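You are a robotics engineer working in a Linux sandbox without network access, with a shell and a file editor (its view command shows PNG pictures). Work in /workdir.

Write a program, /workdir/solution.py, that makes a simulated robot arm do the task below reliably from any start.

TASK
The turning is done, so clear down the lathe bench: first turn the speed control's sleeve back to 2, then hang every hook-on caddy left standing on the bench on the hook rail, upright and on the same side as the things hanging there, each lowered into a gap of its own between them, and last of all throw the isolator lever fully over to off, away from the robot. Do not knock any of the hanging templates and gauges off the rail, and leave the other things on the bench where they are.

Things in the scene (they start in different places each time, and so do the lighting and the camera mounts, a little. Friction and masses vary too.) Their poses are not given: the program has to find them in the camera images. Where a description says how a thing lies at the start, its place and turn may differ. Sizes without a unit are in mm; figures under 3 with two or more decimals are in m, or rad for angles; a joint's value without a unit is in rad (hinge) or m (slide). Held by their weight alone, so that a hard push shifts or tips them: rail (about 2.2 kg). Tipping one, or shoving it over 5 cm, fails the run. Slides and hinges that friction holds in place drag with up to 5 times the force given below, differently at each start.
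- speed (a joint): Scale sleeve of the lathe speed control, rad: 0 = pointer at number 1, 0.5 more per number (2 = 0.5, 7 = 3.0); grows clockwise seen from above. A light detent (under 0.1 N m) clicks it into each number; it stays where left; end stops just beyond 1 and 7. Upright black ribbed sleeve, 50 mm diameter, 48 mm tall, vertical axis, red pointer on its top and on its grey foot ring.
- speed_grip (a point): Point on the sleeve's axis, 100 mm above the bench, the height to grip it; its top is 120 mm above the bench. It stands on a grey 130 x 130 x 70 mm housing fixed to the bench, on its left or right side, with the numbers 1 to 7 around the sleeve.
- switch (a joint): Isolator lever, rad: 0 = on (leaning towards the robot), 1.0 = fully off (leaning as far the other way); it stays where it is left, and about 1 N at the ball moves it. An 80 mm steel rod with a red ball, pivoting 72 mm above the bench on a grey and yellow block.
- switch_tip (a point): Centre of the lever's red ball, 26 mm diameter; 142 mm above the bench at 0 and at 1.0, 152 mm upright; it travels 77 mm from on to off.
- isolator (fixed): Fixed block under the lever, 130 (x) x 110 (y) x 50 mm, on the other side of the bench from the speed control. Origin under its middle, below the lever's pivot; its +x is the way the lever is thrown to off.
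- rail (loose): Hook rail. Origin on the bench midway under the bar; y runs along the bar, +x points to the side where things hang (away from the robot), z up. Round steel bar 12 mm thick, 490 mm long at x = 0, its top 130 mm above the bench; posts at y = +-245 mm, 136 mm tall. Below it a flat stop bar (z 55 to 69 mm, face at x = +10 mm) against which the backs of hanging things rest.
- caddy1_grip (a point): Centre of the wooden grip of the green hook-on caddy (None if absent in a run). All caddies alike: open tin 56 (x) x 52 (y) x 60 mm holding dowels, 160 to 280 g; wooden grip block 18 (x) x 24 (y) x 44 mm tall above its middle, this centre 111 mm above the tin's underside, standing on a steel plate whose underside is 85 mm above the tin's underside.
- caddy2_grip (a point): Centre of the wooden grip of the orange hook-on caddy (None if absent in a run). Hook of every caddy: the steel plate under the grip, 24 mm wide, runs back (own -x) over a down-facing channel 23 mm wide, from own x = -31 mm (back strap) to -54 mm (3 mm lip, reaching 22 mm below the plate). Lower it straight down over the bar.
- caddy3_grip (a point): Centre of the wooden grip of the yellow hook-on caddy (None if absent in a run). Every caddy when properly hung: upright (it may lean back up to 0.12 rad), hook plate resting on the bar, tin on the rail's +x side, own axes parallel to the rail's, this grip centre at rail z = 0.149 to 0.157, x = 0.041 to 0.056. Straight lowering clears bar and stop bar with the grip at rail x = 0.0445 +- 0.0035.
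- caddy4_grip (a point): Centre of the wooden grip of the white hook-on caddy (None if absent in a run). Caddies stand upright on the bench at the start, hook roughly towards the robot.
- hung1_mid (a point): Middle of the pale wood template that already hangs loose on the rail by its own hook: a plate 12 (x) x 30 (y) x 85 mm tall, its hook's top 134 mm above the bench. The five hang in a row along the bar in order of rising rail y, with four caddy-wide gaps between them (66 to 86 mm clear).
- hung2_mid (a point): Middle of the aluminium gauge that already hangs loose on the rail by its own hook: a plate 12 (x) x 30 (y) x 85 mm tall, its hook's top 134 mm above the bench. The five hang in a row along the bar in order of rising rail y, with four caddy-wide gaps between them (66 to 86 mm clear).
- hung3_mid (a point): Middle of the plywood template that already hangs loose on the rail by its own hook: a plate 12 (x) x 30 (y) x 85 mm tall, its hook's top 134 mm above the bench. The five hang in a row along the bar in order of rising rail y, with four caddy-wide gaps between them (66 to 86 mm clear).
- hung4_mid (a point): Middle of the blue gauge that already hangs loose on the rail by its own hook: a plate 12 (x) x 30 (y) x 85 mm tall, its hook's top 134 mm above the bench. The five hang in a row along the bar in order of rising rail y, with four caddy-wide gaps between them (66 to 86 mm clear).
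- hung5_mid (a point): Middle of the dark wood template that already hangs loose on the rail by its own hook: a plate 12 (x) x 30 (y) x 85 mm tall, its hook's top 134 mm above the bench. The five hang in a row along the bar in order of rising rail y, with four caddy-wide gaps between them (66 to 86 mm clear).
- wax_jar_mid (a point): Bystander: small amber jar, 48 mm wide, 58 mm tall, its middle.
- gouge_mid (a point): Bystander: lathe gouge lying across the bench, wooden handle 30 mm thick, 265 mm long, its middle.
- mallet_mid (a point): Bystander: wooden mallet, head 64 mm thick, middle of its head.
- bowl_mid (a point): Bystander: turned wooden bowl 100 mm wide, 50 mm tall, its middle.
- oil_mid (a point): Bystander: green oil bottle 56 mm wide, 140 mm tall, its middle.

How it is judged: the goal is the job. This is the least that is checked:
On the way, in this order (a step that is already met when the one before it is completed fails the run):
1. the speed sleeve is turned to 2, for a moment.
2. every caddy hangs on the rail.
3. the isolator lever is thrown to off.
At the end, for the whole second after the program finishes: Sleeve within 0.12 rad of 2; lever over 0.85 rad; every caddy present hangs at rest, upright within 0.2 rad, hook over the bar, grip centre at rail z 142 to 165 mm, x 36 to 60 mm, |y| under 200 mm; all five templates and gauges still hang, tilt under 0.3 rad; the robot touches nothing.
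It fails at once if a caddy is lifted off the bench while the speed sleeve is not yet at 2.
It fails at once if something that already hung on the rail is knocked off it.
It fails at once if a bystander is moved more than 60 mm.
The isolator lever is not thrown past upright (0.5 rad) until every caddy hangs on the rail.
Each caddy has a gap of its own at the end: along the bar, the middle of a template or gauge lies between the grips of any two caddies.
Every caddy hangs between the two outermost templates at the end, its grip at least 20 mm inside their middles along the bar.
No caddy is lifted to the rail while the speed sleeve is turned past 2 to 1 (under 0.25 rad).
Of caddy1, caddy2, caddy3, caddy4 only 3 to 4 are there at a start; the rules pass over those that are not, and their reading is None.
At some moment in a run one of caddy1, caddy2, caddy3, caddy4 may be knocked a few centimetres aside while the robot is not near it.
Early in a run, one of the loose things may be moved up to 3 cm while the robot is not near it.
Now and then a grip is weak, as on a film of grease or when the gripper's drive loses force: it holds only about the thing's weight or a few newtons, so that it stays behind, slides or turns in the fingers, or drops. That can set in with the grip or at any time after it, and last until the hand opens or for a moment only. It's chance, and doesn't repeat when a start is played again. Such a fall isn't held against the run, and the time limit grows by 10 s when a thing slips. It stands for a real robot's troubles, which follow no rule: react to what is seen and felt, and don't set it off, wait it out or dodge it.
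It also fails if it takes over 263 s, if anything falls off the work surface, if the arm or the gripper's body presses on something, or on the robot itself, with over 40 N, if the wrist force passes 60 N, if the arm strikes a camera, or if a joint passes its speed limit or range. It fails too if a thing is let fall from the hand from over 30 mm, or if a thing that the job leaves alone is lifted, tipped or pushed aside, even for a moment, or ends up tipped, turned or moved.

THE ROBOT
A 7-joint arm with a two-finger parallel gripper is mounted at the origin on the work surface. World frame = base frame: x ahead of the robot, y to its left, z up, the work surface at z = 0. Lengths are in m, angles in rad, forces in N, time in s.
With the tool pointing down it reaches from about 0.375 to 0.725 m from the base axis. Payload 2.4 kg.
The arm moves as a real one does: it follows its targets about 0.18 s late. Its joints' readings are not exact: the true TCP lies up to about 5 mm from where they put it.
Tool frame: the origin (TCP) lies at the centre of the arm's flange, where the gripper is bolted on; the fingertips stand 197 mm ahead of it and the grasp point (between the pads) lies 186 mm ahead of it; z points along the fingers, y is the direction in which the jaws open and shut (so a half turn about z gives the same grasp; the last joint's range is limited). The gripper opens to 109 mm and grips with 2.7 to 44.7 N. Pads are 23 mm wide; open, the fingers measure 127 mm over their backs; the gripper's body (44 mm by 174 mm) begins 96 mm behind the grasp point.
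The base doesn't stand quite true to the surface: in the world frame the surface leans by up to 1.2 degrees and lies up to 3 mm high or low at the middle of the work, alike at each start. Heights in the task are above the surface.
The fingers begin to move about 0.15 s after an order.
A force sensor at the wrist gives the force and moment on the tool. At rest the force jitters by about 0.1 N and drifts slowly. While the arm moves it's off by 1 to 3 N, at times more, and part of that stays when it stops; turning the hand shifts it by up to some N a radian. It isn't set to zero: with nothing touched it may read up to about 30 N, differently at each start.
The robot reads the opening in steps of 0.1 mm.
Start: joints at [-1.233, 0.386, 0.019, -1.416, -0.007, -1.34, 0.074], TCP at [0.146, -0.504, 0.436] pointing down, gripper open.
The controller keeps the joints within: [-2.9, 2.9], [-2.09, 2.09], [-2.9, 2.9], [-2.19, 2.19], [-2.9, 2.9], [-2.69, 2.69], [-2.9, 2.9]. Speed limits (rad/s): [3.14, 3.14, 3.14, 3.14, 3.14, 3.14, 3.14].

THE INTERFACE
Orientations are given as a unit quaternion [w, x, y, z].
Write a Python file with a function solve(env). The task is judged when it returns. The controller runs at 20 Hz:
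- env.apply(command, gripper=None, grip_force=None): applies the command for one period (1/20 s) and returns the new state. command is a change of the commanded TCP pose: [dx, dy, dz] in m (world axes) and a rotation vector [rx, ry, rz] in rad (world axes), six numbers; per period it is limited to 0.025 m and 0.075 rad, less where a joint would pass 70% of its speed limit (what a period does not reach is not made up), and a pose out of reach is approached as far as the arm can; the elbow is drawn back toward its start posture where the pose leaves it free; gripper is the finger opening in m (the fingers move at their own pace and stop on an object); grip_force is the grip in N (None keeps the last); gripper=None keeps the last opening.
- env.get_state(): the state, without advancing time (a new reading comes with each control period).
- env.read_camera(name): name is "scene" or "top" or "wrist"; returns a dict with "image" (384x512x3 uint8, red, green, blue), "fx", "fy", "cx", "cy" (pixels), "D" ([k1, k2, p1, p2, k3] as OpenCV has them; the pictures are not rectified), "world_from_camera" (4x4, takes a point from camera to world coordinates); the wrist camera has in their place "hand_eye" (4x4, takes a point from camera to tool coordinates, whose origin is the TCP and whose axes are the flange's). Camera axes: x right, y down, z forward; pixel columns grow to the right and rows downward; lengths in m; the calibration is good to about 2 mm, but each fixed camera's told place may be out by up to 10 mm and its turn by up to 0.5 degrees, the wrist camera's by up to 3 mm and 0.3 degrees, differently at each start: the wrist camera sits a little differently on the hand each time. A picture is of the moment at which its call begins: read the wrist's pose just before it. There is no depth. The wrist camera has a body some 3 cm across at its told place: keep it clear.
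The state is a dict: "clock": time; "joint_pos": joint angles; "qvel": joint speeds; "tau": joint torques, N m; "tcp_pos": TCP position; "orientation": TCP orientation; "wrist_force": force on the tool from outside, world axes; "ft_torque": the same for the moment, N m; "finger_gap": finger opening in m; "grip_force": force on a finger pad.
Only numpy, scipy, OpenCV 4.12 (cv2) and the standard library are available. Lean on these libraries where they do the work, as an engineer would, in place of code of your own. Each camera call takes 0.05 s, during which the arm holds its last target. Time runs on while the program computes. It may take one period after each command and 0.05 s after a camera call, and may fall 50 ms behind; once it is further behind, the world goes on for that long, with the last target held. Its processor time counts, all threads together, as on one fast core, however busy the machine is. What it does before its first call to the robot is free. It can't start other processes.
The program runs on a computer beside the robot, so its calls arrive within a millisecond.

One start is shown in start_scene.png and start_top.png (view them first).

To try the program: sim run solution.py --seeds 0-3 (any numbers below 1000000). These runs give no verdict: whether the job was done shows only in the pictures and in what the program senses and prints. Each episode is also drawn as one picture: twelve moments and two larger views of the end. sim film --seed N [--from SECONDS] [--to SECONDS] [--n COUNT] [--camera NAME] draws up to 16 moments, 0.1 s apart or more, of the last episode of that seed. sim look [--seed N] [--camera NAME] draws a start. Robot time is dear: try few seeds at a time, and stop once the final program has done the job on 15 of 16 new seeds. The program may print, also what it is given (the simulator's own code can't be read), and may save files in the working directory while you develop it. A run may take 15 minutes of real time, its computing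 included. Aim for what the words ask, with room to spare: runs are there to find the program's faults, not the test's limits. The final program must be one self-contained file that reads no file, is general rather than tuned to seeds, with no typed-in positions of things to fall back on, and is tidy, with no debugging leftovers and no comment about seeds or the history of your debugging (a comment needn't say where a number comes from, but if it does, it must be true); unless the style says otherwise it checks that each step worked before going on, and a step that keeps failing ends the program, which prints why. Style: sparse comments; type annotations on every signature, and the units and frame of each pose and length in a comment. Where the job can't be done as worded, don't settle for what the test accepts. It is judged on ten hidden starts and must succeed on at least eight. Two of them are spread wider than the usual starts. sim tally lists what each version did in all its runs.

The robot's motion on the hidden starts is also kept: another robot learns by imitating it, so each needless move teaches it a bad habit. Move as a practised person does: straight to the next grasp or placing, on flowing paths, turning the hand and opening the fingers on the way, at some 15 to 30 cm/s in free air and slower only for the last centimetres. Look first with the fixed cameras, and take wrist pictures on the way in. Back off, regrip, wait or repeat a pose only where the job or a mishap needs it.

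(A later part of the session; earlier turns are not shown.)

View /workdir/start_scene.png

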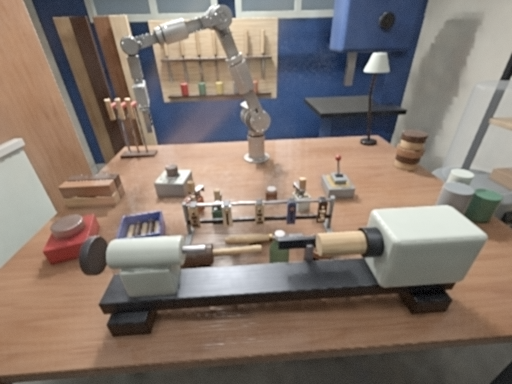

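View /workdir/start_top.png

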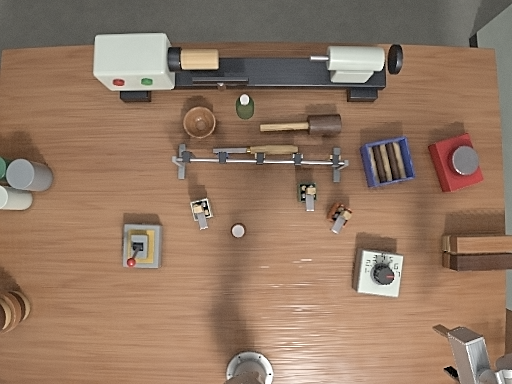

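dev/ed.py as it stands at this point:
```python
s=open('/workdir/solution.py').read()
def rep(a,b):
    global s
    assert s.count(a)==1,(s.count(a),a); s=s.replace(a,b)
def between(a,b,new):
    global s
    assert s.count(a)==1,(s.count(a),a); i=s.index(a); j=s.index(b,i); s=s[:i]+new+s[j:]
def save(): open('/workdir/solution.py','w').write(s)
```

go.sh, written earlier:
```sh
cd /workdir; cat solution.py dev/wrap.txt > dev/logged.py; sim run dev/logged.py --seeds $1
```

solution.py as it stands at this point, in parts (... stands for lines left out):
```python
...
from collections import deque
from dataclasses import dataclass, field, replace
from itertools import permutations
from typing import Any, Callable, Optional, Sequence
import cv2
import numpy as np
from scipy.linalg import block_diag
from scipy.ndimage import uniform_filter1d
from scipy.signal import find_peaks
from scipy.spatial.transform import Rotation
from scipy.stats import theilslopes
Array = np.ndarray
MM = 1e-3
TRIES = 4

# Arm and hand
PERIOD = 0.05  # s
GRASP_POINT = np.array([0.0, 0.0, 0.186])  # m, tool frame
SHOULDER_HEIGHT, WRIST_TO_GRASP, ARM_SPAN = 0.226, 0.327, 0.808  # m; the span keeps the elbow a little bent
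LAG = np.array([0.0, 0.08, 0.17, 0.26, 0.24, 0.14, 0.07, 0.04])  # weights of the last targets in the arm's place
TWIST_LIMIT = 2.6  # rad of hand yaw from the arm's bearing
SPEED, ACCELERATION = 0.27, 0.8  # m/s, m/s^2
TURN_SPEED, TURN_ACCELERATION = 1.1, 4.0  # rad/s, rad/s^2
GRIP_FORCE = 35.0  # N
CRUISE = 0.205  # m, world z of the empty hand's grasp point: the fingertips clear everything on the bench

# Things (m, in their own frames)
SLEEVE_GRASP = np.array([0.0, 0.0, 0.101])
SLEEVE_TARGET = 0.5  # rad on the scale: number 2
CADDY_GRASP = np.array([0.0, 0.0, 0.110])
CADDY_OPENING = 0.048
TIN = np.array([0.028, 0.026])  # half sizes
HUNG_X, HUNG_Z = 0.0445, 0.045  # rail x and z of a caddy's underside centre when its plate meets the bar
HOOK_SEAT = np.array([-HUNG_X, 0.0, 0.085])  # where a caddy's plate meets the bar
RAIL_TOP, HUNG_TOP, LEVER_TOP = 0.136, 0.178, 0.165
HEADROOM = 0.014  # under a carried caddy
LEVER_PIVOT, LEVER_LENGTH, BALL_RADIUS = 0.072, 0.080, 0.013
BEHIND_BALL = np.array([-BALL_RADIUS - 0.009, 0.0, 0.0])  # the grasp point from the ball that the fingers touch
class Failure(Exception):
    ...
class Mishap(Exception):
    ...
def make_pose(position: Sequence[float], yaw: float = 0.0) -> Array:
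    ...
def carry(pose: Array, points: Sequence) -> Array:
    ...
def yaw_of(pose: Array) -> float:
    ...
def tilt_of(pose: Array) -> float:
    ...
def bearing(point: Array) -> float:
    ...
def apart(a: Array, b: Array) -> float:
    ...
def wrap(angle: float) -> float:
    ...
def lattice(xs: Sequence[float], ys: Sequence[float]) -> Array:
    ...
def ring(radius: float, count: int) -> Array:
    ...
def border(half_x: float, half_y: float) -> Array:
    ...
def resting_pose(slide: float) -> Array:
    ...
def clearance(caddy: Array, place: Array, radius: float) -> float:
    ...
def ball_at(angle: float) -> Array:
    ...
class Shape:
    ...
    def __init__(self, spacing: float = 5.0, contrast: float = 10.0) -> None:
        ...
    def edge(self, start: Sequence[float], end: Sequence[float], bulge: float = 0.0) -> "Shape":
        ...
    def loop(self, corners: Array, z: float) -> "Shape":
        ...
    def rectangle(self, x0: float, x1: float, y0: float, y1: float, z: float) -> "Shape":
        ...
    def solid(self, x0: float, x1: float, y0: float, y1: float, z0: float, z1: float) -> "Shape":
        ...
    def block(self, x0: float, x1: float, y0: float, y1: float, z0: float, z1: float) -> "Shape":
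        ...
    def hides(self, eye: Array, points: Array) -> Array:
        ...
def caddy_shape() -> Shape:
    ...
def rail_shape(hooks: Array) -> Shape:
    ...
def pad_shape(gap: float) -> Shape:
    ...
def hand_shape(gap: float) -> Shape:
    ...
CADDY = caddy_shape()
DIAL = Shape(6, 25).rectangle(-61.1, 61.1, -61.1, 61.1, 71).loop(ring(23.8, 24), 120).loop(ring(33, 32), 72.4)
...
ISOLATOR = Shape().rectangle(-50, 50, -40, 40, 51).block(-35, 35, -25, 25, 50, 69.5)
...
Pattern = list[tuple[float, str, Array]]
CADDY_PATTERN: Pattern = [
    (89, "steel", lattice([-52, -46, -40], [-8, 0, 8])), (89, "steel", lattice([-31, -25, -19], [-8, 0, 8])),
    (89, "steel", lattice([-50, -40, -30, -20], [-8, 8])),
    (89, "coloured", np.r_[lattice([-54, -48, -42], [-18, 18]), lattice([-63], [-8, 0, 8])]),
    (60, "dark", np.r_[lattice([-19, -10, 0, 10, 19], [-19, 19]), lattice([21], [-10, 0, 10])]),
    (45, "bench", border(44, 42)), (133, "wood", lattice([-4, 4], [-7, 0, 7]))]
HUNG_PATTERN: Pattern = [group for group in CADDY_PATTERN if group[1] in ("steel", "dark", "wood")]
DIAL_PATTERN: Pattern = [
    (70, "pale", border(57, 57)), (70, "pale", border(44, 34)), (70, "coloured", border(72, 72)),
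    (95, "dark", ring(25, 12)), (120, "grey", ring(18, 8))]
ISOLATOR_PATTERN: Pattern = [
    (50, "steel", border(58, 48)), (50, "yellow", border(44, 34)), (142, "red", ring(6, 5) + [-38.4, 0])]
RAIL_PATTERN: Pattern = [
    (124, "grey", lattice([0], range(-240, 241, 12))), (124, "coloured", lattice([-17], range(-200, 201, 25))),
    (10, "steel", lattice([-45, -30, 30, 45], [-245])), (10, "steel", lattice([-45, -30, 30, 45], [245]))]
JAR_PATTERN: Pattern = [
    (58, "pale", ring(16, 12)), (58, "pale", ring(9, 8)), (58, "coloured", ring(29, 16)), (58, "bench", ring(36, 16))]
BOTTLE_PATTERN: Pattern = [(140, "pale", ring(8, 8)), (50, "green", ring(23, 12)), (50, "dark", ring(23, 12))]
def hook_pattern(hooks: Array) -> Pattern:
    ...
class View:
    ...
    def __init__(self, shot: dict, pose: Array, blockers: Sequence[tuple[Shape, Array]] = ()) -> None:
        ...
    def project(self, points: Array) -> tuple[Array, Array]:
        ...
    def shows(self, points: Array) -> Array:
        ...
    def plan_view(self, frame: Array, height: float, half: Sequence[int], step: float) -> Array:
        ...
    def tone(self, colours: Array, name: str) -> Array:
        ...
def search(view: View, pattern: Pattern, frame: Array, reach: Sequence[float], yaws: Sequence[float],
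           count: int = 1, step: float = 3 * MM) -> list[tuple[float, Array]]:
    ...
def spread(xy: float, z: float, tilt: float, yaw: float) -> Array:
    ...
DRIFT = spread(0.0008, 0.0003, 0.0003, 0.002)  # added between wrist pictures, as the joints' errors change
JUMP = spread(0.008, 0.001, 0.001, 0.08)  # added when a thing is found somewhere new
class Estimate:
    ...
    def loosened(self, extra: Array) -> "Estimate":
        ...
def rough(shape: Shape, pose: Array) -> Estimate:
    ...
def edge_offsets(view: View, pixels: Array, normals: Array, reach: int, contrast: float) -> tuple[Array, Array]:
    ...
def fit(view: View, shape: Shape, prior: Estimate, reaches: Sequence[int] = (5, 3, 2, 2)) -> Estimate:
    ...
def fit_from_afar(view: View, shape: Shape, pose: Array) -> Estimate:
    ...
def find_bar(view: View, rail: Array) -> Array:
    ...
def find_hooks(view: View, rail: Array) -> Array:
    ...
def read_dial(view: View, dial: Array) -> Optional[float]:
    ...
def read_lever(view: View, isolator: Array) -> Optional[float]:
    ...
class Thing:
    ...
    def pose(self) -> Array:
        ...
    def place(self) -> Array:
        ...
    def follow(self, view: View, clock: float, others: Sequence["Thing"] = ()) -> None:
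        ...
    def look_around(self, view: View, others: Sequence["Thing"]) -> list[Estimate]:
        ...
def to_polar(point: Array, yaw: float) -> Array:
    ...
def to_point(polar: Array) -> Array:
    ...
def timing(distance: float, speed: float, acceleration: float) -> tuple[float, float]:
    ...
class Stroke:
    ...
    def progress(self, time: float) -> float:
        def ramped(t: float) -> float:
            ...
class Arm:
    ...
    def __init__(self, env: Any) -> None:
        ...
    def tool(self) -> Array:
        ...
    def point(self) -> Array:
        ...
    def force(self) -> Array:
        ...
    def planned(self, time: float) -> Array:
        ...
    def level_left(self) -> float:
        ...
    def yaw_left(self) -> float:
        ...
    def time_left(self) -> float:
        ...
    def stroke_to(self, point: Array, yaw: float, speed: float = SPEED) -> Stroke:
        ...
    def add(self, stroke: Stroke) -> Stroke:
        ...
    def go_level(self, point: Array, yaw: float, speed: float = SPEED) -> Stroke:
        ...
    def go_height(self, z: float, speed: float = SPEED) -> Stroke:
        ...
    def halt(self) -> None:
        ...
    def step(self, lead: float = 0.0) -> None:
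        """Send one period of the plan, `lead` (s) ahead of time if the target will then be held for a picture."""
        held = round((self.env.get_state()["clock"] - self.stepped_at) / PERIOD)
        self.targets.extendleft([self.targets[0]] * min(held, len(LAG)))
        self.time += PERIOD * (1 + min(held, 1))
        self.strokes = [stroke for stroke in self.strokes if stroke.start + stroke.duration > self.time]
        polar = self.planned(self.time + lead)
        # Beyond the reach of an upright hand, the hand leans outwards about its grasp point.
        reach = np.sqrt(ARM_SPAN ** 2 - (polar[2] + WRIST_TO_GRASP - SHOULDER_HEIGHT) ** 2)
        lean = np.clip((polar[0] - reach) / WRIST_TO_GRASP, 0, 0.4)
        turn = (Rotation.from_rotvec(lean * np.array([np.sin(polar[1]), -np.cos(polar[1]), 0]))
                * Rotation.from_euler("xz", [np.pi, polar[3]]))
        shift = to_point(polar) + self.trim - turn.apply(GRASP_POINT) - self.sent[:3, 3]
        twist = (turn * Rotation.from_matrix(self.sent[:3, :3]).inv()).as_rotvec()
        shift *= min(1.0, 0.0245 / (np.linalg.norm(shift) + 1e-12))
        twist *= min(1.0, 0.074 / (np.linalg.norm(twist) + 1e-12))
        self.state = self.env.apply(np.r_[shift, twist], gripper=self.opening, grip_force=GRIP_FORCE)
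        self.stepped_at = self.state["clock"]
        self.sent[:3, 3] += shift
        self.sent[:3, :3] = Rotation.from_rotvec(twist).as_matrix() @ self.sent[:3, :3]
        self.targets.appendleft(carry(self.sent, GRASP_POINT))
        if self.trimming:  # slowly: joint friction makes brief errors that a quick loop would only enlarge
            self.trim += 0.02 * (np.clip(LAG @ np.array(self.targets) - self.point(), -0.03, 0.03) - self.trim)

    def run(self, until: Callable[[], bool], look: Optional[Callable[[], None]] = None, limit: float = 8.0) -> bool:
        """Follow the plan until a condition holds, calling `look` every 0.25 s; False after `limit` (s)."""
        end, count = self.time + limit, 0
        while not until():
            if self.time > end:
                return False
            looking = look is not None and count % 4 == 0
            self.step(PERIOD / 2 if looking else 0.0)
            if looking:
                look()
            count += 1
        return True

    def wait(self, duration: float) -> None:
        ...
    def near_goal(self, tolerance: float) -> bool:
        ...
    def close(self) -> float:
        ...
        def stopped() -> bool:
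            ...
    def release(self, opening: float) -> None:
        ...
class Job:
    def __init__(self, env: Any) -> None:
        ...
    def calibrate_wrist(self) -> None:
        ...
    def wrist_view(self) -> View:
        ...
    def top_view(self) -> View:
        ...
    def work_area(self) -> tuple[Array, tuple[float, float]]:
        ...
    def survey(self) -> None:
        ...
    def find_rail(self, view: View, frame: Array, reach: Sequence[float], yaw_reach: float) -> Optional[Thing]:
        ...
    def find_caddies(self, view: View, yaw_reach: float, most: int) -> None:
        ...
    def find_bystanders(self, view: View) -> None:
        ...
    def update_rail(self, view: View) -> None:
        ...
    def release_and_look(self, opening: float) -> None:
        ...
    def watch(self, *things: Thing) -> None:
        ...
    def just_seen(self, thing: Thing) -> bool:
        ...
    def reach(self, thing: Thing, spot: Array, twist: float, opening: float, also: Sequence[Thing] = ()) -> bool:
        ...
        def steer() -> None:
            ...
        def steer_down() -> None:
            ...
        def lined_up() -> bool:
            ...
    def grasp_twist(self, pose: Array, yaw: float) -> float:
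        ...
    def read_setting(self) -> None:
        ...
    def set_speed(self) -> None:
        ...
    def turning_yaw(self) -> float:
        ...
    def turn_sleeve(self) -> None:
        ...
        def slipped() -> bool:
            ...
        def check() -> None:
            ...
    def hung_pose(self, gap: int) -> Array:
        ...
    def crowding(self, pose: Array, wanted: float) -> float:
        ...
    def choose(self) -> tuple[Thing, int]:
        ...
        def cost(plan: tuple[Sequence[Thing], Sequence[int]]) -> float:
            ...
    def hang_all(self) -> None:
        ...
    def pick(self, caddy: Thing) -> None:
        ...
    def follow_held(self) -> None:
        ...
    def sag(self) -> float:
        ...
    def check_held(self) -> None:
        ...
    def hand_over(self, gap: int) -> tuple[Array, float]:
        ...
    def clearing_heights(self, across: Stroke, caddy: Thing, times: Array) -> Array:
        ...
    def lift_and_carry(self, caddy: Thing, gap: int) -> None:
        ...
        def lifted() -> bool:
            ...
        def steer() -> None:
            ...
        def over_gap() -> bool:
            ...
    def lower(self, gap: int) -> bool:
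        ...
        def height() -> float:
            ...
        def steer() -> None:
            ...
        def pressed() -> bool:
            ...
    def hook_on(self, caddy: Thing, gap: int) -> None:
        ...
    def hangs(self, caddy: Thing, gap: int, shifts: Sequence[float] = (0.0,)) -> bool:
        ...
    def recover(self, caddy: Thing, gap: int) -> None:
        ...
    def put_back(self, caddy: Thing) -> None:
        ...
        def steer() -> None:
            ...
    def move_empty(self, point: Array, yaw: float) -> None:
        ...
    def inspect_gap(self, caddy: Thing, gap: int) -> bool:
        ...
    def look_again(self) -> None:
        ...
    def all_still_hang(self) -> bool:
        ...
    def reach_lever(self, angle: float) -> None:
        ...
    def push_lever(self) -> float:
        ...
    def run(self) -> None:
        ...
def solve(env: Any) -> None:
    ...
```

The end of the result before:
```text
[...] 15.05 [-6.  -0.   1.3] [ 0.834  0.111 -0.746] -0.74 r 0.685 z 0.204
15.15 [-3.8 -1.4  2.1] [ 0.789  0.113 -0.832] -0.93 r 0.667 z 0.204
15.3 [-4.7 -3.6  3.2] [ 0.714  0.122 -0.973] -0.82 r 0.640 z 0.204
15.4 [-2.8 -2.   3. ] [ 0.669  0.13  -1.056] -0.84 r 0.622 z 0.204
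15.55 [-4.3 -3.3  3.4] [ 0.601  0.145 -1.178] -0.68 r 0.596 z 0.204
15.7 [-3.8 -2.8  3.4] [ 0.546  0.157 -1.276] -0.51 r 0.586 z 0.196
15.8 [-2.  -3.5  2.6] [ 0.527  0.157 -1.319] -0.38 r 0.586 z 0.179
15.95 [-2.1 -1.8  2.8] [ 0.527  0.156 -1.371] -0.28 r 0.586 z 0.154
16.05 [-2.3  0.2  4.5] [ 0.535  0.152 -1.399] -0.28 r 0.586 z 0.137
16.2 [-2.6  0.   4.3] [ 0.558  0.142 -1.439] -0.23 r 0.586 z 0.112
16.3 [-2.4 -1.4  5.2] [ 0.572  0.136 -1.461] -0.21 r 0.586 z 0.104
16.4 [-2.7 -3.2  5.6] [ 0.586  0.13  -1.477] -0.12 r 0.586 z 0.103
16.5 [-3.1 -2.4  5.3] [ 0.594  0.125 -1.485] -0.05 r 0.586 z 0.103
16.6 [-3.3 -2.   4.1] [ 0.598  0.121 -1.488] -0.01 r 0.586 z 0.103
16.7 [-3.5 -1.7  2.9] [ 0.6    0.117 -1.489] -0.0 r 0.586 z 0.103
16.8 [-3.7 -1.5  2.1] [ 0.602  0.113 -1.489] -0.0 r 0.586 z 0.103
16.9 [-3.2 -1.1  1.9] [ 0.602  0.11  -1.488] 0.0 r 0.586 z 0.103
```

```bash
cd /workdir/dev; python3 - <<'E'
from ed import *
rep("0.226, 0.327, 0.808","0.226, 0.327, 0.788")
between("        if self.trimming:  # slowly","    def run(self, until",'''        if self.trimming:
            # Joint friction makes brief errors, mostly about the base axis, that a quick trim would only enlarge.
            error = np.clip(LAG @ np.array(self.targets) - self.point(), -0.03, 0.03) - self.trim
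            radial = np.array([np.cos(polar[1]), np.sin(polar[1]), 0.0])
            self.trim += 0.025 * error + (0.08 * (error @ radial) * radial if self.level_left() < 2 * MM else 0.0)

''')
rep("CADDY_OPENING = 0.048","CADDY_OPENING = 0.056")
save()
E
cd ..; bash dev/go.sh 4,7,8,107,113,110 2>&1 | grep -v "drawn\|DBG top"
```

```text
seed 4: ran (35.21 s, 0.36 s of it while the program computed)
  peaks (forces smoothed over 0.04 s; joint_speed as a share of its limit): {'wrist_N': 14.1, 'joint_speed': 0.54}
  printed:
    DBG touch -0.3 5.4 y [-3.4, 0.0] x [-0.8, 0.0] held [ -1.5  -0.2 296.2] 0.79 rail [638.  99.  -5.] 0.76 yaw -1.5 r 0.700 DBG hung 11.3: x 49.6 y -1.2 z 150.3 tilt 0.104 sup 0.74
    DBG touch 1.1 6.0 y [-1.5, 1.0] x [-0.4, 0.5] held [ -0.8  -0.3 296.5] 0.81 rail [638. 100.  -7.] 0.74 yaw -1.5 r 0.689 DBG hung 16.8: x 49.9 y -0.6 z 151.8 tilt 0.104 sup 0.82
    DBG touch 0.5 5.6 y [-2.3, 0.0] x [0.0, 0.5] held [ -1.2   0.  296.8] 0.83 rail [638. 100.  -8.] 0.71 yaw -1.5 r 0.695 DBG hung 22.2: x 50.5 y -1.5 z 151.2 tilt 0.116 sup 0.80
    DBG touch 1.9 5.8 y [-1.2, 0.0] x [-0.0, 0.8] held [ -0.2   0.  296.1] 0.83 rail [637.  99. -10.] 0.97 yaw 1.7 r 0.716 DBG hung 29.2: x 50.8 y 0.6 z 152.8 tilt 0.104 sup 0.79
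    DBG lever [ 16.8  -1.9 142.6] [ 2.7 -3.7  1.3] DBG angle 1.03
    Done: speed at 2, 4 caddies hung, isolator off.
    /workdir/dev/data/run_21707957.pkl clock 33.7
seed 7: ran (32.91 s, 0.41 s of it while the program computed)
  peaks (forces smoothed over 0.04 s; joint_speed as a share of its limit): {'wrist_N': 13.84, 'joint_speed': 0.47}
  printed:
    DBG touch 0.7 4.9 y [-1.3, 0.0] x [-0.1, 0.6] held [ -0.5   0.6 296.7] 0.83 rail [653.  -1.  -7.] 0.84 yaw -1.7 r 0.729 DBG hung 14.8: x 50.2 y -1.1 z 149.8 tilt 0.103 sup 0.80
    DBG touch 0.7 6.0 y [-0.9, 1.2] x [-0.5, 0.0] held [ -0.6  -0.1 295.2] 0.8 rail [653.  -2.  -6.] 0.94 yaw -1.7 r 0.695 DBG hung 20.8: x 49.8 y -1.1 z 150.5 tilt 0.096 sup 0.80
    DBG touch 2.0 6.2 y [0.0, 1.3] x [-0.6, 0.4] held [  0.   -0.6 294.1] 0.85 rail [653.  -0.  -7.] 0.94 yaw -1.7 r 0.701 DBG hung 26.7: x 49.7 y 0.5 z 152.2 tilt 0.094 sup 0.80
    DBG lever [ 16.2   0.1 141.9] [1.6 2.5 1.3] DBG angle 1.0200000000000002
    Done: speed at 2, 3 caddies hung, isolator off.
    /workdir/dev/data/run_21699208.pkl clock 31.3
seed 8: ran (38.78 s, 0.33 s of it while the program computed)
  peaks (forces smoothed over 0.04 s; joint_speed as a share of its limit): {'wrist_N': 14.5, 'joint_speed': 0.45}
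  printed:
    At 11.6 s the grip on the caddy gave way: recovering.
    DBG touch 1.7 5.6 y [-1.8, 0.2] x [0.0, 0.5] held [ -2.2  -0.8 296. ] 0.91 rail [588. -29.  -8.] 0.9 yaw 1.6 r 0.646 DBG hung 16.0: x 51.8 y 0.6 z 153.2 tilt 0.122 sup 0.82
    DBG touch 0.7 6.2 y [-1.6, 0.0] x [0.0, 0.8] held [ -0.2   0.5 294.9] 0.86 rail [592. -29.  -7.] 0.67 yaw 1.6 r 0.636 DBG hung 21.5: x 50.2 y -0.1 z 151.7 tilt 0.099 sup 0.83
    DBG touch -1.0 6.3 y [-1.6, 0.0] x [-0.2, 0.4] held [ -0.8   0.3 296.2] 0.86 rail [593. -30.  -5.] 0.88 yaw 1.6 r 0.644 DBG hung 27.4: x 51.0 y -0.3 z 150.9 tilt 0.122 sup 0.75
    DBG touch 0.9 5.8 y [-2.3, 0.0] x [-0.4, 0.1] held [  0.    0.3 294.4] 0.83 rail [594. -30.  -7.] 0.79 yaw 1.6 r 0.667 DBG hung 32.7: x 50.7 y -0.1 z 152.7 tilt 0.113 sup 0.74
    DBG lever [ 15.9   0.9 142.6] [-0.8 -1.9  2.1] DBG angle 1.0100000000000002
    Done: speed at 2, 4 caddies hung, isolator off.
    /workdir/dev/data/run_21763162.pkl clock 37.3
seed 107: ran (29.75 s, 0.35 s of it while the program computed)
  peaks (forces smoothed over 0.04 s; joint_speed as a share of its limit): {'wrist_N': 14.56, 'joint_speed': 0.37}
  printed:
    DBG touch -0.0 2.5 y [-3.4, 0.0] x [-1.1, 0.0] held [ -2.1  -0.1 295.4] 0.79 rail [486. -85.  -5.] 0.8 yaw 1.6 r 0.550 DBG hung 11.8: x 49.8 y 0.4 z 150.3 tilt 0.103 sup 0.75
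    DBG touch 1.5 3.0 y [-0.6, 1.0] x [-0.2, 0.0] held [  0.2  -0.3 296.4] 0.81 rail [486. -87.  -6.] 0.88 yaw 1.6 r 0.528 DBG hung 17.4: x 50.3 y 0.1 z 152.4 tilt 0.099 sup 0.79
    DBG touch 0.5 6.8 y [-1.1, 0.0] x [-0.3, 0.0] held [  2.   -0.1 296.1] 0.81 rail [486. -87.  -6.] 1.0 yaw 1.6 r 0.526 DBG hung 24.4: x 49.9 y -0.2 z 151.8 tilt 0.096 sup 0.75
    DBG lever [ 16.1  -0.  142.2] [ 1.5 -1.7  1.2] DBG angle 1.02
    Done: speed at 2, 3 caddies hung, isolator off.
    /workdir/dev/data/run_21689068.pkl clock 28.2
seed 113: ran (27.92 s, 0.32 s of it while the program computed)
  peaks (forces smoothed over 0.04 s; joint_speed as a share of its limit): {'wrist_N': 13.5, 'joint_speed': 0.36}
  printed:
    DBG touch 0.7 6.8 y [-4.2, 0.2] x [-1.1, 0.0] held [ -1.    0.3 295.8] 0.9 rail [460. -85.  -5.] 0.91 yaw 1.6 r 0.564 DBG hung 10.9: x 49.8 y 0.0 z 151.4 tilt 0.098 sup 0.80
    DBG touch 1.7 5.8 y [-3.3, 0.0] x [-0.5, 0.0] held [ -1.7   0.2 296.2] 0.87 rail [458. -86.  -6.] 0.88 yaw 1.6 r 0.503 DBG hung 16.4: x 49.9 y 0.2 z 152.8 tilt 0.095 sup 0.84
    DBG touch 2.0 8.6 y [-1.4, 0.0] x [-0.1, 0.4] held [  0.5   0.2 295.2] 0.85 rail [457. -86.  -6.] 0.97 yaw 1.6 r 0.503 DBG hung 22.5: x 50.2 y -0.7 z 152.8 tilt 0.100 sup 0.77
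    DBG lever [ 16.2  -0.9 142.2] [ 0.4 -3.  -0.6] DBG angle 1.0100000000000002
    Done: speed at 2, 3 caddies hung, isolator off.
    /workdir/dev/data/run_21768226.pkl clock 26.4
seed 110: ran (38.46 s, 0.46 s of it while the program computed)
  peaks (forces smoothed over 0.04 s; joint_speed as a share of its limit): {'wrist_N': 12.84, 'joint_speed': 0.51}
  printed:
    DBG touch -0.5 4.7 y [-0.8, 0.0] x [-0.0, 0.4] held [  0.6  -0.  295.2] 0.83 rail [644.  16.  -7.] 0.94 yaw 1.6 r 0.707 DBG hung 13.6: x 49.7 y 0.0 z 150.2 tilt 0.101 sup 0.77
    DBG touch 0.1 5.5 y [-0.7, 0.0] x [-0.0, 1.3] held [ -0.1  -0.1 295.8] 0.83 rail [644.  15.  -7.] 0.81 yaw 1.6 r 0.691 DBG hung 19.3: x 50.3 y 0.3 z 151.0 tilt 0.103 sup 0.78
    DBG touch -0.1 5.8 y [-1.0, 0.1] x [-0.1, 0.1] held [ -0.6  -0.4 296.3] 0.88 rail [645.  15.  -7.] 0.84 yaw 1.6 r 0.692 DBG hung 25.3: x 49.8 y 0.2 z 151.4 tilt 0.100 sup 0.75
    DBG touch 1.6 5.9 y [-3.1, 0.0] x [-0.8, 0.1] held [ -1.3   0.1 294. ] 0.83 rail [646.  15.  -7.] 0.94 yaw 1.6 r 0.709 DBG hung 32.1: x 50.2 y 0.3 z 151.9 tilt 0.105 sup 0.84
    DBG lever [ 16.2  -1.2 142.4] [-1.6 -2.5  2.3] DBG angle 1.0100000000000002
    Done: speed at 2, 4 caddies hung, isolator off.
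    /workdir/dev/data/run_21807585.pkl clock 36.9
6 run
```

```bash
cd /workdir && sim tally; wc -l solution.py; sed -n 1,420p solution.py
```

```bash
cd /workdir && sed -n 420,820p solution.py
```

```bash
cd /workdir && sed -n 820,1300p solution.py; ls pics | tail -30; cat dev/go.sh dev/wrap.txt
```

```text
version 1, dev/probe0.py: 2 runs, on seeds 0-1; peak wrist force 0 N, highest fall 0 mm, largest shift of a thing to be left alone 0 mm
version 2, dev/probe1.py: 1 runs, on seeds 0; peak wrist force 2 N, highest fall 0 mm, largest shift of a thing to be left alone 0 mm
version 3, dev/logged.py: 1 runs, on seeds 0; peak wrist force 9 N, highest fall 0 mm, largest shift of a thing to be left alone 0 mm
version 4, dev/logged.py: 1 runs, on seeds 1; peak wrist force 12 N, highest fall 0 mm, largest shift of a thing to be left alone 0 mm
version 5, dev/logged.py: 3 runs, on seeds 1-3; peak wrist force 37 N, highest fall 0 mm, largest shift of a thing to be left alone 0 mm
version 6, dev/logged.py: 4 runs, on seeds 3-6; peak wrist force 30 N, highest fall 0 mm, largest shift of a thing to be left alone 0 mm
version 7, dev/logged.py: 4 runs, on seeds 4,6-8; peak wrist force 14 N, highest fall 0 mm, largest shift of a thing to be left alone 25 mm
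version 8, dev/logged.py: 6 runs, on seeds 4,7-8,107,110,113; peak wrist force 15 N, highest fall 0 mm, largest shift of a thing to be left alone 25 mm
The program as it stands hasn't run.
1257 solution.py
"""Clear down the lathe bench: speed to 2, caddies onto the hook rail, isolator to off.

The top camera finds each thing by its colours; the wrist camera then fits the thing's edges on the way in.
Lengths are in m, angles in rad, forces in N and times in s unless a comment says otherwise.
A pose is a 4x4 matrix from a thing's own frame to the world (robot base) frame, unless another is named.
"""
from collections import deque
from dataclasses import dataclass, field, replace
from itertools import permutations
from typing import Any, Callable, Optional, Sequence

import cv2
import numpy as np
from scipy.linalg import block_diag
from scipy.ndimage import uniform_filter1d
from scipy.signal import find_peaks
from scipy.spatial.transform import Rotation
from scipy.stats import theilslopes

Array = np.ndarray
MM = 1e-3
TRIES = 4

# Arm and hand
PERIOD = 0.05  # s
GRASP_POINT = np.array([0.0, 0.0, 0.186])  # m, tool frame
SHOULDER_HEIGHT, WRIST_TO_GRASP, ARM_SPAN = 0.226, 0.327, 0.788  # m; the span keeps the elbow a little bent
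LAG = np.array([0.0, 0.08, 0.17, 0.26, 0.24, 0.14, 0.07, 0.04])  # weights of the last targets in the arm's place
TWIST_LIMIT = 2.6  # rad of hand yaw from the arm's bearing
SPEED, ACCELERATION = 0.27, 0.8  # m/s, m/s^2
TURN_SPEED, TURN_ACCELERATION = 1.1, 4.0  # rad/s, rad/s^2
GRIP_FORCE = 35.0  # N
CRUISE = 0.205  # m, world z of the empty hand's grasp point: the fingertips clear everything on the bench

# Things (m, in their own frames)
SLEEVE_GRASP = np.array([0.0, 0.0, 0.101])
SLEEVE_TARGET = 0.5  # rad on the scale: number 2
CADDY_GRASP = np.array([0.0, 0.0, 0.110])
CADDY_OPENING = 0.056
TIN = np.array([0.028, 0.026])  # half sizes
HUNG_X, HUNG_Z = 0.0445, 0.045  # rail x and z of a caddy's underside centre when its plate meets the bar
HOOK_SEAT = np.array([-HUNG_X, 0.0, 0.085])  # where a caddy's plate meets the bar
RAIL_TOP, HUNG_TOP, LEVER_TOP = 0.136, 0.178, 0.165
HEADROOM = 0.014  # under a carried caddy
LEVER_PIVOT, LEVER_LENGTH, BALL_RADIUS = 0.072, 0.080, 0.013
BEHIND_BALL = np.array([-BALL_RADIUS - 0.009, 0.0, 0.0])  # the grasp point from the ball that the fingers touch


class Failure(Exception):
    """A step could not be done; the message says why."""


class Mishap(Exception):
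    """Something went wrong with a caddy that another try may put right."""


# ---------------------------------------------------------------- geometry

def make_pose(position: Sequence[float], yaw: float = 0.0) -> Array:
    """Upright pose; position (m) and yaw (rad) in the parent frame."""
    pose = np.eye(4)
    pose[:3, :3] = Rotation.from_rotvec([0.0, 0.0, yaw]).as_matrix()
    pose[:3, 3] = position
    return pose


def carry(pose: Array, points: Sequence) -> Array:
    """Points (m) from the pose's own frame to its parent frame."""
    return np.asarray(points, float) @ pose[:3, :3].T + pose[:3, 3]


def yaw_of(pose: Array) -> float:
    return float(np.arctan2(pose[1, 0], pose[0, 0]))


def tilt_of(pose: Array) -> float:
    return float(np.arccos(np.clip(pose[2, 2], -1, 1)))


def bearing(point: Array) -> float:
    """Direction (rad) of a world point from the robot's base."""
    return float(np.arctan2(point[1], point[0]))


def apart(a: Array, b: Array) -> float:
    """Level distance (m) between two points."""
    return float(np.hypot(a[0] - b[0], a[1] - b[1]))


def wrap(angle: float) -> float:
    return (angle + np.pi) % (2 * np.pi) - np.pi


def lattice(xs: Sequence[float], ys: Sequence[float]) -> Array:
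    return np.array([(x, y) for x in xs for y in ys], float)


def ring(radius: float, count: int) -> Array:
    angles = np.arange(count) * 2 * np.pi / count
    return radius * np.c_[np.cos(angles), np.sin(angles)]


def border(half_x: float, half_y: float) -> Array:
    along = np.linspace(-1, 1, 5)
    return np.r_[lattice([-half_x, half_x], along * half_y), lattice(along[1:-1] * half_x, [-half_y, half_y])]


def resting_pose(slide: float) -> Array:
    """A hanging caddy in the frame it was let go in: slid outwards on the bar (m), its back on the stop bar."""
    swing = make_pose(HOOK_SEAT + [slide, 0, 0])
    swing[:3, :3] = Rotation.from_rotvec([0, (0.0035 + slide) / 0.065, 0]).as_matrix()
    return swing @ make_pose(-HOOK_SEAT)


def clearance(caddy: Array, place: Array, radius: float) -> float:
    """Level room (m) between the tin of a caddy at a pose and a disc at a world place (m)."""
    return float(np.linalg.norm(np.maximum(np.abs(carry(np.linalg.inv(caddy), place)[:2]) - TIN, 0)) - radius)


def ball_at(angle: float) -> Array:
    """Centre of the lever's ball (m, isolator frame) at a lever angle (rad)."""
    return np.array([LEVER_LENGTH * np.sin(angle - 0.5), 0.0, LEVER_PIVOT + LEVER_LENGTH * np.cos(angle - 0.5)])


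# ---------------------------------------------------------------- how the things look

class Shape:
    """Points on a thing's edges and the boxes that can hide them. Built in mm, kept in m, own frame."""

    def __init__(self, spacing: float = 5.0, contrast: float = 10.0) -> None:
        self.spacing = spacing
        self.contrast = contrast  # colour step (Lab units) that counts as half an edge
        self.points, self.tangents = np.zeros((0, 3)), np.zeros((0, 3))
        self.bulge = np.zeros(0)  # signed radius, for the outline of a round bar
        self.boxes = np.zeros((0, 2, 3))
        self.sliders: list[slice] = []  # runs of points that can slide together along y

    def edge(self, start: Sequence[float], end: Sequence[float], bulge: float = 0.0) -> "Shape":
        span = np.subtract(end, start, dtype=float)
        length = np.linalg.norm(span)
        count = max(1, round(length / self.spacing))
        self.points = np.r_[self.points, (start + np.outer((np.arange(count) + 0.5) / count, span)) * MM]
        self.tangents = np.r_[self.tangents, np.tile(span / length, (count, 1))]
        self.bulge = np.r_[self.bulge, np.full(count, bulge * MM)]
        return self

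    def loop(self, corners: Array, z: float) -> "Shape":
        for a, b in zip(corners, np.roll(corners, -1, axis=0)):
            self.edge([*a, z], [*b, z])
        return self

    def rectangle(self, x0: float, x1: float, y0: float, y1: float, z: float) -> "Shape":
        return self.loop(np.array([(x0, y0), (x1, y0), (x1, y1), (x0, y1)]), z)

    def solid(self, x0: float, x1: float, y0: float, y1: float, z0: float, z1: float) -> "Shape":
        self.boxes = np.r_[self.boxes, np.array([[(x0, y0, z0), (x1, y1, z1)]]) * MM]
        return self

    def block(self, x0: float, x1: float, y0: float, y1: float, z0: float, z1: float) -> "Shape":
        return self.rectangle(x0, x1, y0, y1, z1).solid(x0, x1, y0, y1, z0, z1)

    def hides(self, eye: Array, points: Array) -> Array:
        """Which points a box hides from the eye (m, own frame)."""
        rays = (points - eye)[:, None, :] + 1e-9
        low = (self.boxes[:, 0] + 0.3 * MM - eye) / rays
        high = (self.boxes[:, 1] - 0.3 * MM - eye) / rays
        enter, leave = np.minimum(low, high).max(2), np.maximum(low, high).min(2)
        return ((enter < leave) & (enter < 1) & (leave > 0)).any(1)


def caddy_shape() -> Shape:
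    shape = Shape(3.5).block(-28, 28, -26, 26, 0, 60).rectangle(-24.6, 24.6, -22.6, 22.6, 60)
    shape.block(-57, 12.4, -12, 12, 85, 89).block(-8.2, 8.2, -11.5, 11.5, 89, 133).solid(-31, -28, -12, 12, 20, 85)
    for x, y in lattice([-28, 28], [-26, 26]):
        shape.edge([x, y, 5], [x, y, 55])
    return shape


def rail_shape(hooks: Array) -> Shape:
    """The rail with its templates' hooks at the given rail y (m)."""
    shape = Shape()
    for side in (-1, 1):
        shape.edge([0, -235, 124], [0, 235, 124], 5.7 * side)
        shape.block(-7.3, 7.3, 245 * side - 6, 245 * side + 6, 0, 136)
    shape.spacing = 3.5
    for y in hooks / MM:
        first = len(shape.points)
        shape.block(-9.3, 22, y - 10, y + 10, 116, 134)
        shape.sliders.append(slice(first, len(shape.points)))
    return shape


def pad_shape(gap: float) -> Shape:
    """Outlines of the finger pads in the tool frame, at an opening in m."""
    shape = Shape(2)
    for y in (-gap / 2 / MM, gap / 2 / MM):
        outer = y + 2 * np.sign(y)
        shape.edge([-10, y, 197], [10, y, 197]).edge([-11.5, y, 155], [-11.5, y, 195])
        shape.edge([11.5, outer, 155], [11.5, outer, 195])
    return shape


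def hand_shape(gap: float) -> Shape:
    """The fingers and the gripper's body in the tool frame, with a margin, at an opening in m."""
    half = gap / 2 / MM
    shape = Shape().solid(-26, 26, -90, 90, 20, 98)
    for side in (-1, 1):
        shape.solid(-14, 14, *sorted([side * (half - 1), side * (half + 11)]), 90, 199)
        shape.solid(-18, 18, *sorted([side * (half + 2), side * (half + 40)]), 90, 116)
    return shape


CADDY = caddy_shape()
DIAL = Shape(6, 25).rectangle(-61.1, 61.1, -61.1, 61.1, 71).loop(ring(23.8, 24), 120).loop(ring(33, 32), 72.4)
DIAL.solid(-26, 26, -12, 12, 70, 116).solid(-12, 12, -26, 26, 70, 116).solid(-21, 21, -21, 21, 70, 116)
ISOLATOR = Shape().rectangle(-50, 50, -40, 40, 51).block(-35, 35, -25, 25, 50, 69.5)

# Colour patterns: (height in mm, tone, xy points in mm), in the thing's own frame.
Pattern = list[tuple[float, str, Array]]
CADDY_PATTERN: Pattern = [
    (89, "steel", lattice([-52, -46, -40], [-8, 0, 8])), (89, "steel", lattice([-31, -25, -19], [-8, 0, 8])),
    (89, "steel", lattice([-50, -40, -30, -20], [-8, 8])),
    (89, "coloured", np.r_[lattice([-54, -48, -42], [-18, 18]), lattice([-63], [-8, 0, 8])]),
    (60, "dark", np.r_[lattice([-19, -10, 0, 10, 19], [-19, 19]), lattice([21], [-10, 0, 10])]),
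    (45, "bench", border(44, 42)), (133, "wood", lattice([-4, 4], [-7, 0, 7]))]
HUNG_PATTERN: Pattern = [group for group in CADDY_PATTERN if group[1] in ("steel", "dark", "wood")]
DIAL_PATTERN: Pattern = [
    (70, "pale", border(57, 57)), (70, "pale", border(44, 34)), (70, "coloured", border(72, 72)),
    (95, "dark", ring(25, 12)), (120, "grey", ring(18, 8))]
ISOLATOR_PATTERN: Pattern = [
    (50, "steel", border(58, 48)), (50, "yellow", border(44, 34)), (142, "red", ring(6, 5) + [-38.4, 0])]
RAIL_PATTERN: Pattern = [
    (124, "grey", lattice([0], range(-240, 241, 12))), (124, "coloured", lattice([-17], range(-200, 201, 25))),
    (10, "steel", lattice([-45, -30, 30, 45], [-245])), (10, "steel", lattice([-45, -30, 30, 45], [245]))]
JAR_PATTERN: Pattern = [
    (58, "pale", ring(16, 12)), (58, "pale", ring(9, 8)), (58, "coloured", ring(29, 16)), (58, "bench", ring(36, 16))]
BOTTLE_PATTERN: Pattern = [(140, "pale", ring(8, 8)), (50, "green", ring(23, 12)), (50, "dark", ring(23, 12))]


def hook_pattern(hooks: Array) -> Pattern:
    """The bar with its templates' hooks at the given rail y (m), for close views."""
    ys = hooks / MM
    tops = lattice([-5, 3, 11, 18], np.add.outer(ys, [-7, 0, 7]).ravel())
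    between = np.add.outer(ys[:-1], [25, 50, 75]).ravel()
    return [(124, "grey", lattice([-3, 3], between)), (124, "coloured", lattice([-11], between)),
            (134, "grey", tops), (134, "dark", tops), (134, "coloured", lattice([-15], ys))]


# ---------------------------------------------------------------- pictures

class View:
    """One picture with its camera's pose; `blockers` are (shape, pose) pairs that hide things in it."""

    def __init__(self, shot: dict, pose: Array, blockers: Sequence[tuple[Shape, Array]] = ()) -> None:
        self.image = cv2.GaussianBlur(shot["image"], (0, 0), 0.7)
        self.matrix = np.array([[shot["fx"], 0, shot["cx"]], [0, shot["fy"], shot["cy"]], [0, 0, 1]])
        self.distortion = np.asarray(shot["D"], float)
        self.pose, self.blockers = pose, list(blockers)
        samples = self.image[4::8, 4::8].reshape(-1, 3).astype(np.float32)
        wooden = (samples[:, 0] > samples[:, 1]) & (samples[:, 0] > 1.25 * samples[:, 2])
        self.bench_colour = np.median(samples[wooden] if wooden.any() else samples, axis=0)

    def project(self, points: Array) -> tuple[Array, Array]:
        """Pixels of world points (m) and their derivatives (px/m, N x 2 x 3) along the world axes."""
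        local = carry(np.linalg.inv(self.pose), points)
        pixels, jacobian = cv2.projectPoints(local, np.zeros(3), np.zeros(3), self.matrix, self.distortion)
        return pixels[:, 0], jacobian[:, 3:6].reshape(-1, 2, 3) @ self.pose[:3, :3].T

    def shows(self, points: Array) -> Array:
        """Which world points (m) lie in the picture, not behind a blocker."""
        local = carry(np.linalg.inv(self.pose), points)
        seen = (np.abs(local[:, :2]) < local[:, 2:] * (self.matrix[:2, 2] - 6) / self.matrix[0, 0]).all(1)
        for shape, pose in self.blockers:
            inverse = np.linalg.inv(pose)
            seen &= ~shape.hides(carry(inverse, self.pose[:3, 3]), carry(inverse, points))
        return seen

    def plan_view(self, frame: Array, height: float, half: Sequence[int], step: float) -> Array:
        """The picture laid on the plane z = height (m) of a frame: rows along its x, columns along its y,
        `half` cells of `step` (m) to each side of its origin."""
        to_camera = np.linalg.inv(self.pose) @ frame
        corner = carry(to_camera, [-half[0] * step, -half[1] * step, height])
        homography = np.c_[to_camera[:3, 1] * step, to_camera[:3, 0] * step, corner]
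        maps = cv2.initUndistortRectifyMap(self.matrix, self.distortion, np.linalg.inv(homography), np.eye(3),
                                           (2 * half[1] + 1, 2 * half[0] + 1), cv2.CV_32FC1)
        return cv2.remap(self.image, *maps, cv2.INTER_LINEAR, borderValue=self.bench_colour.tolist())

    def tone(self, colours: Array, name: str) -> Array:
        """How well each colour fits a named tone, 0 to 1, judged against the bench's colour."""
        red, green, blue = np.moveaxis(colours.astype(np.float32), -1, 0)
        bench, total = self.bench_colour, red + green + blue + 20
        light = total / (bench.sum() + 20)
        warmth = (red - blue) / total / ((bench[0] - bench[2]) / (bench.sum() + 20))
        greenness = (2 * green - red - blue) / total
        bench_greenness = (3 * bench[1] - bench.sum()) / (bench.sum() + 20)
        grey = np.clip((0.75 - np.maximum(warmth, -2 * warmth)) / 0.4, 0, 1)
        tones = {
            "grey": lambda: grey,
            "coloured": lambda: 1 - 0.8 * grey,
            "steel": lambda: grey * np.clip((light - 0.45) / 0.25, 0, 1),
            "pale": lambda: grey * np.clip((light - 0.8) / 0.4, 0, 1),
            "dark": lambda: (1.1 - light) / 0.45,
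            "bench": lambda: 1 - np.maximum.reduce(
                [grey, (0.6 - light) / 0.2, np.abs(greenness - bench_greenness) / 0.035 - 0.4]),
            "wood": lambda: np.clip((warmth - 0.2) / 0.3, 0, 1) * np.clip((light - 0.6) / 0.55, 0, 1),
            "yellow": lambda: greenness / 0.06,
            "green": lambda: (greenness - bench_greenness) / 0.06,
            "red": lambda: (-greenness - 0.06) / 0.08}
        return np.clip(tones[name](), 0, 1).astype(np.float32)


def search(view: View, pattern: Pattern, frame: Array, reach: Sequence[float], yaws: Sequence[float],
           count: int = 1, step: float = 3 * MM) -> list[tuple[float, Array]]:
    """Best (score, pose) matches of a pattern standing on a frame's xy plane, within `reach` (m, along
    its x and y) of its origin and at the given yaws (rad) to it."""
    half = np.ceil(np.asarray(reach) / step).astype(int)
    margin = int(max(np.linalg.norm(points, axis=1).max() for _, _, points in pattern) * MM / step) + 2
    layers = {(z, tone): view.tone(view.plan_view(frame, z * MM, half + margin, step), tone)
              for z, tone in {group[:2] for group in pattern}}
    rows, columns = 2 * half + 1
    scores = np.ones((len(yaws), rows, columns), np.float32)
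    for score, yaw in zip(scores, yaws):
        turn = np.array([[np.cos(yaw), np.sin(yaw)], [-np.sin(yaw), np.cos(yaw)]])
        for z, tone, points in pattern:
            cells = np.rint(points @ turn * MM / step).astype(int) + margin
            score *= sum(layers[z, tone][i:i + rows, j:j + columns] for i, j in cells.tolist()) / len(cells)
    best, matches = scores.max(0), []
    for _ in range(count):
        i, j = np.unravel_index(best.argmax(), best.shape)
        offset = make_pose([(i - half[0]) * step, (j - half[1]) * step, 0], yaws[scores[:, i, j].argmax()])
        matches.append((float(best[i, j]), frame @ offset))
        cv2.circle(best, (int(j), int(i)), int(50 * MM / step), 0, -1)
    return matches


def spread(xy: float, z: float, tilt: float, yaw: float) -> Array:
    """Covariance of a pose from standard deviations in m and rad."""
    return np.diag(np.square([xy, xy, z, tilt, tilt, yaw]))


DRIFT = spread(0.0008, 0.0003, 0.0003, 0.002)  # added between wrist pictures, as the joints' errors change
JUMP = spread(0.008, 0.001, 0.001, 0.08)  # added when a thing is found somewhere new


@dataclass
class Estimate:
    """A pose and its shape's slides (m). The covariance is over shift (m), turn (rad), both on world axes,
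    and the slides."""
    pose: Array
    covariance: Array
    support: float = 0.0  # share of the visible edge points that lay on an edge in the picture
    slides: Array = field(default_factory=lambda: np.zeros(0))

    def loosened(self, extra: Array) -> "Estimate":
        """With more uncertainty in the pose."""
        return replace(self, covariance=self.covariance + block_diag(extra, 1e-8 * np.eye(len(self.slides))), support=0.0)


def rough(shape: Shape, pose: Array) -> Estimate:
    """The estimate for a pose that was only matched by colour or from afar."""
    count = len(shape.sliders)
    slides = 0.002 ** 2 * np.eye(count) + 0.004 ** 2  # each on its own, and all together
    return Estimate(pose, block_diag(spread(0.008, 0.004, 0.006, 0.02 if count else 0.08), slides), 0.0, np.zeros(count))


def edge_offsets(view: View, pixels: Array, normals: Array, reach: int, contrast: float) -> tuple[Array, Array]:
    """Signed distance (px) to the best colour edge along each normal, and that edge's strength (0 to 1)."""
    steps = np.arange(-reach - 2, reach + 3, dtype=np.float32)
    track = (pixels[:, None] + steps[:, None] * normals[:, None]).astype(np.float32)
    colours = cv2.remap(view.image, track, None, cv2.INTER_LINEAR, borderMode=cv2.BORDER_REPLICATE)
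    lab = cv2.cvtColor(colours.astype(np.float32) / 255, cv2.COLOR_RGB2Lab) * np.float32([1, 2.5, 2.5])
    slope = np.linalg.norm(lab[:, 2:] - lab[:, :-2], axis=2)
    before, here, after = slope[:, :-2], slope[:, 1:-1], slope[:, 2:]
    strength = np.where((here >= before) & (here > after), here ** 2 / (here ** 2 + contrast ** 2), 0)
    pick = np.arange(len(pixels)), (strength * np.exp(-0.5 * (steps[2:-2] / reach) ** 2)).argmax(1)
    fraction = (after - before)[pick] / (2 * np.maximum((2 * here - before - after)[pick], 1e-3))
    return steps[2:-2][pick[1]] + np.clip(fraction, -0.5, 0.5), strength[pick]


def fit(view: View, shape: Shape, prior: Estimate, reaches: Sequence[int] = (5, 3, 2, 2)) -> Estimate:
    """Refine a pose so that the shape's edges lie on the picture's (an iterated Kalman update);
    `reaches` are the search distances (px) of the rounds."""
    pose, slides = prior.pose.copy(), prior.slides.copy()
    eye = carry(np.linalg.inv(pose), view.pose[:3, 3])
    sideways = np.cross(shape.tangents, shape.points - eye)
    points = shape.points + shape.bulge[:, None] * sideways / np.linalg.norm(sideways, axis=1, keepdims=True)
    visible = ~shape.hides(eye, points) & view.shows(carry(pose, points))
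    if visible.sum() < 30:
        return replace(prior, support=0.0)
    sliding = np.zeros((len(points), len(slides)))
    for column, run in zip(sliding.T, shape.sliders):
        column[run] = 1.0
    points, tangents, sliding = points[visible], shape.tangents[visible], sliding[visible]
    prior_information = np.linalg.inv(prior.covariance)
    for reach in reaches:
        arms = points @ pose[:3, :3].T + np.outer(sliding @ slides, pose[:3, 1])
        pixels, jacobian = view.project(arms + pose[:3, 3])
        along = np.einsum("nij,nj->ni", jacobian, tangents @ pose[:3, :3].T)
        normals = along[:, ::-1] * [1, -1] / np.linalg.norm(along, axis=1, keepdims=True)
        offsets, strength = edge_offsets(view, pixels, normals, reach, shape.contrast)
        rows = np.einsum("ni,nij->nj", normals, jacobian)
        rows = np.c_[rows, np.cross(arms, rows), sliding * (rows @ pose[:3, 1])[:, None]]
        pull = np.r_[prior.pose[:3, 3] - pose[:3, 3],
                     Rotation.from_matrix(prior.pose[:3, :3] @ pose[:3, :3].T).as_rotvec(), prior.slides - slides]
        change = np.zeros(len(pull))
        for scale in (0.6 * reach, 0.4 * reach, 0.3 * reach):
            weights = strength / (1 + ((offsets - rows @ change) / scale) ** 2) ** 2
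            information = prior_information + rows.T @ (weights[:, None] * rows)
            change = np.linalg.solve(information, rows.T @ (weights * offsets) + prior_information @ pull)
        pose[:3, 3] += change[:3]
        pose[:3, :3] = Rotation.from_rotvec(change[3:6]).as_matrix() @ pose[:3, :3]
        slides += change[6:]
    on_edge = (np.abs(offsets - rows @ change) < 1.0) & (strength > 40 / (40 + shape.contrast ** 2))
    if len(slides):  # a bar's long edges say nothing of the place along it
        on_edge = on_edge[sliding.any(1)]
    return Estimate(pose, np.linalg.inv(information), float(on_edge.sum() / max(len(on_edge), 25)), slides)


def fit_from_afar(view: View, shape: Shape, pose: Array) -> Estimate:
    """Refine a matched pose in a top picture, which tells nothing of height or tilt."""
```

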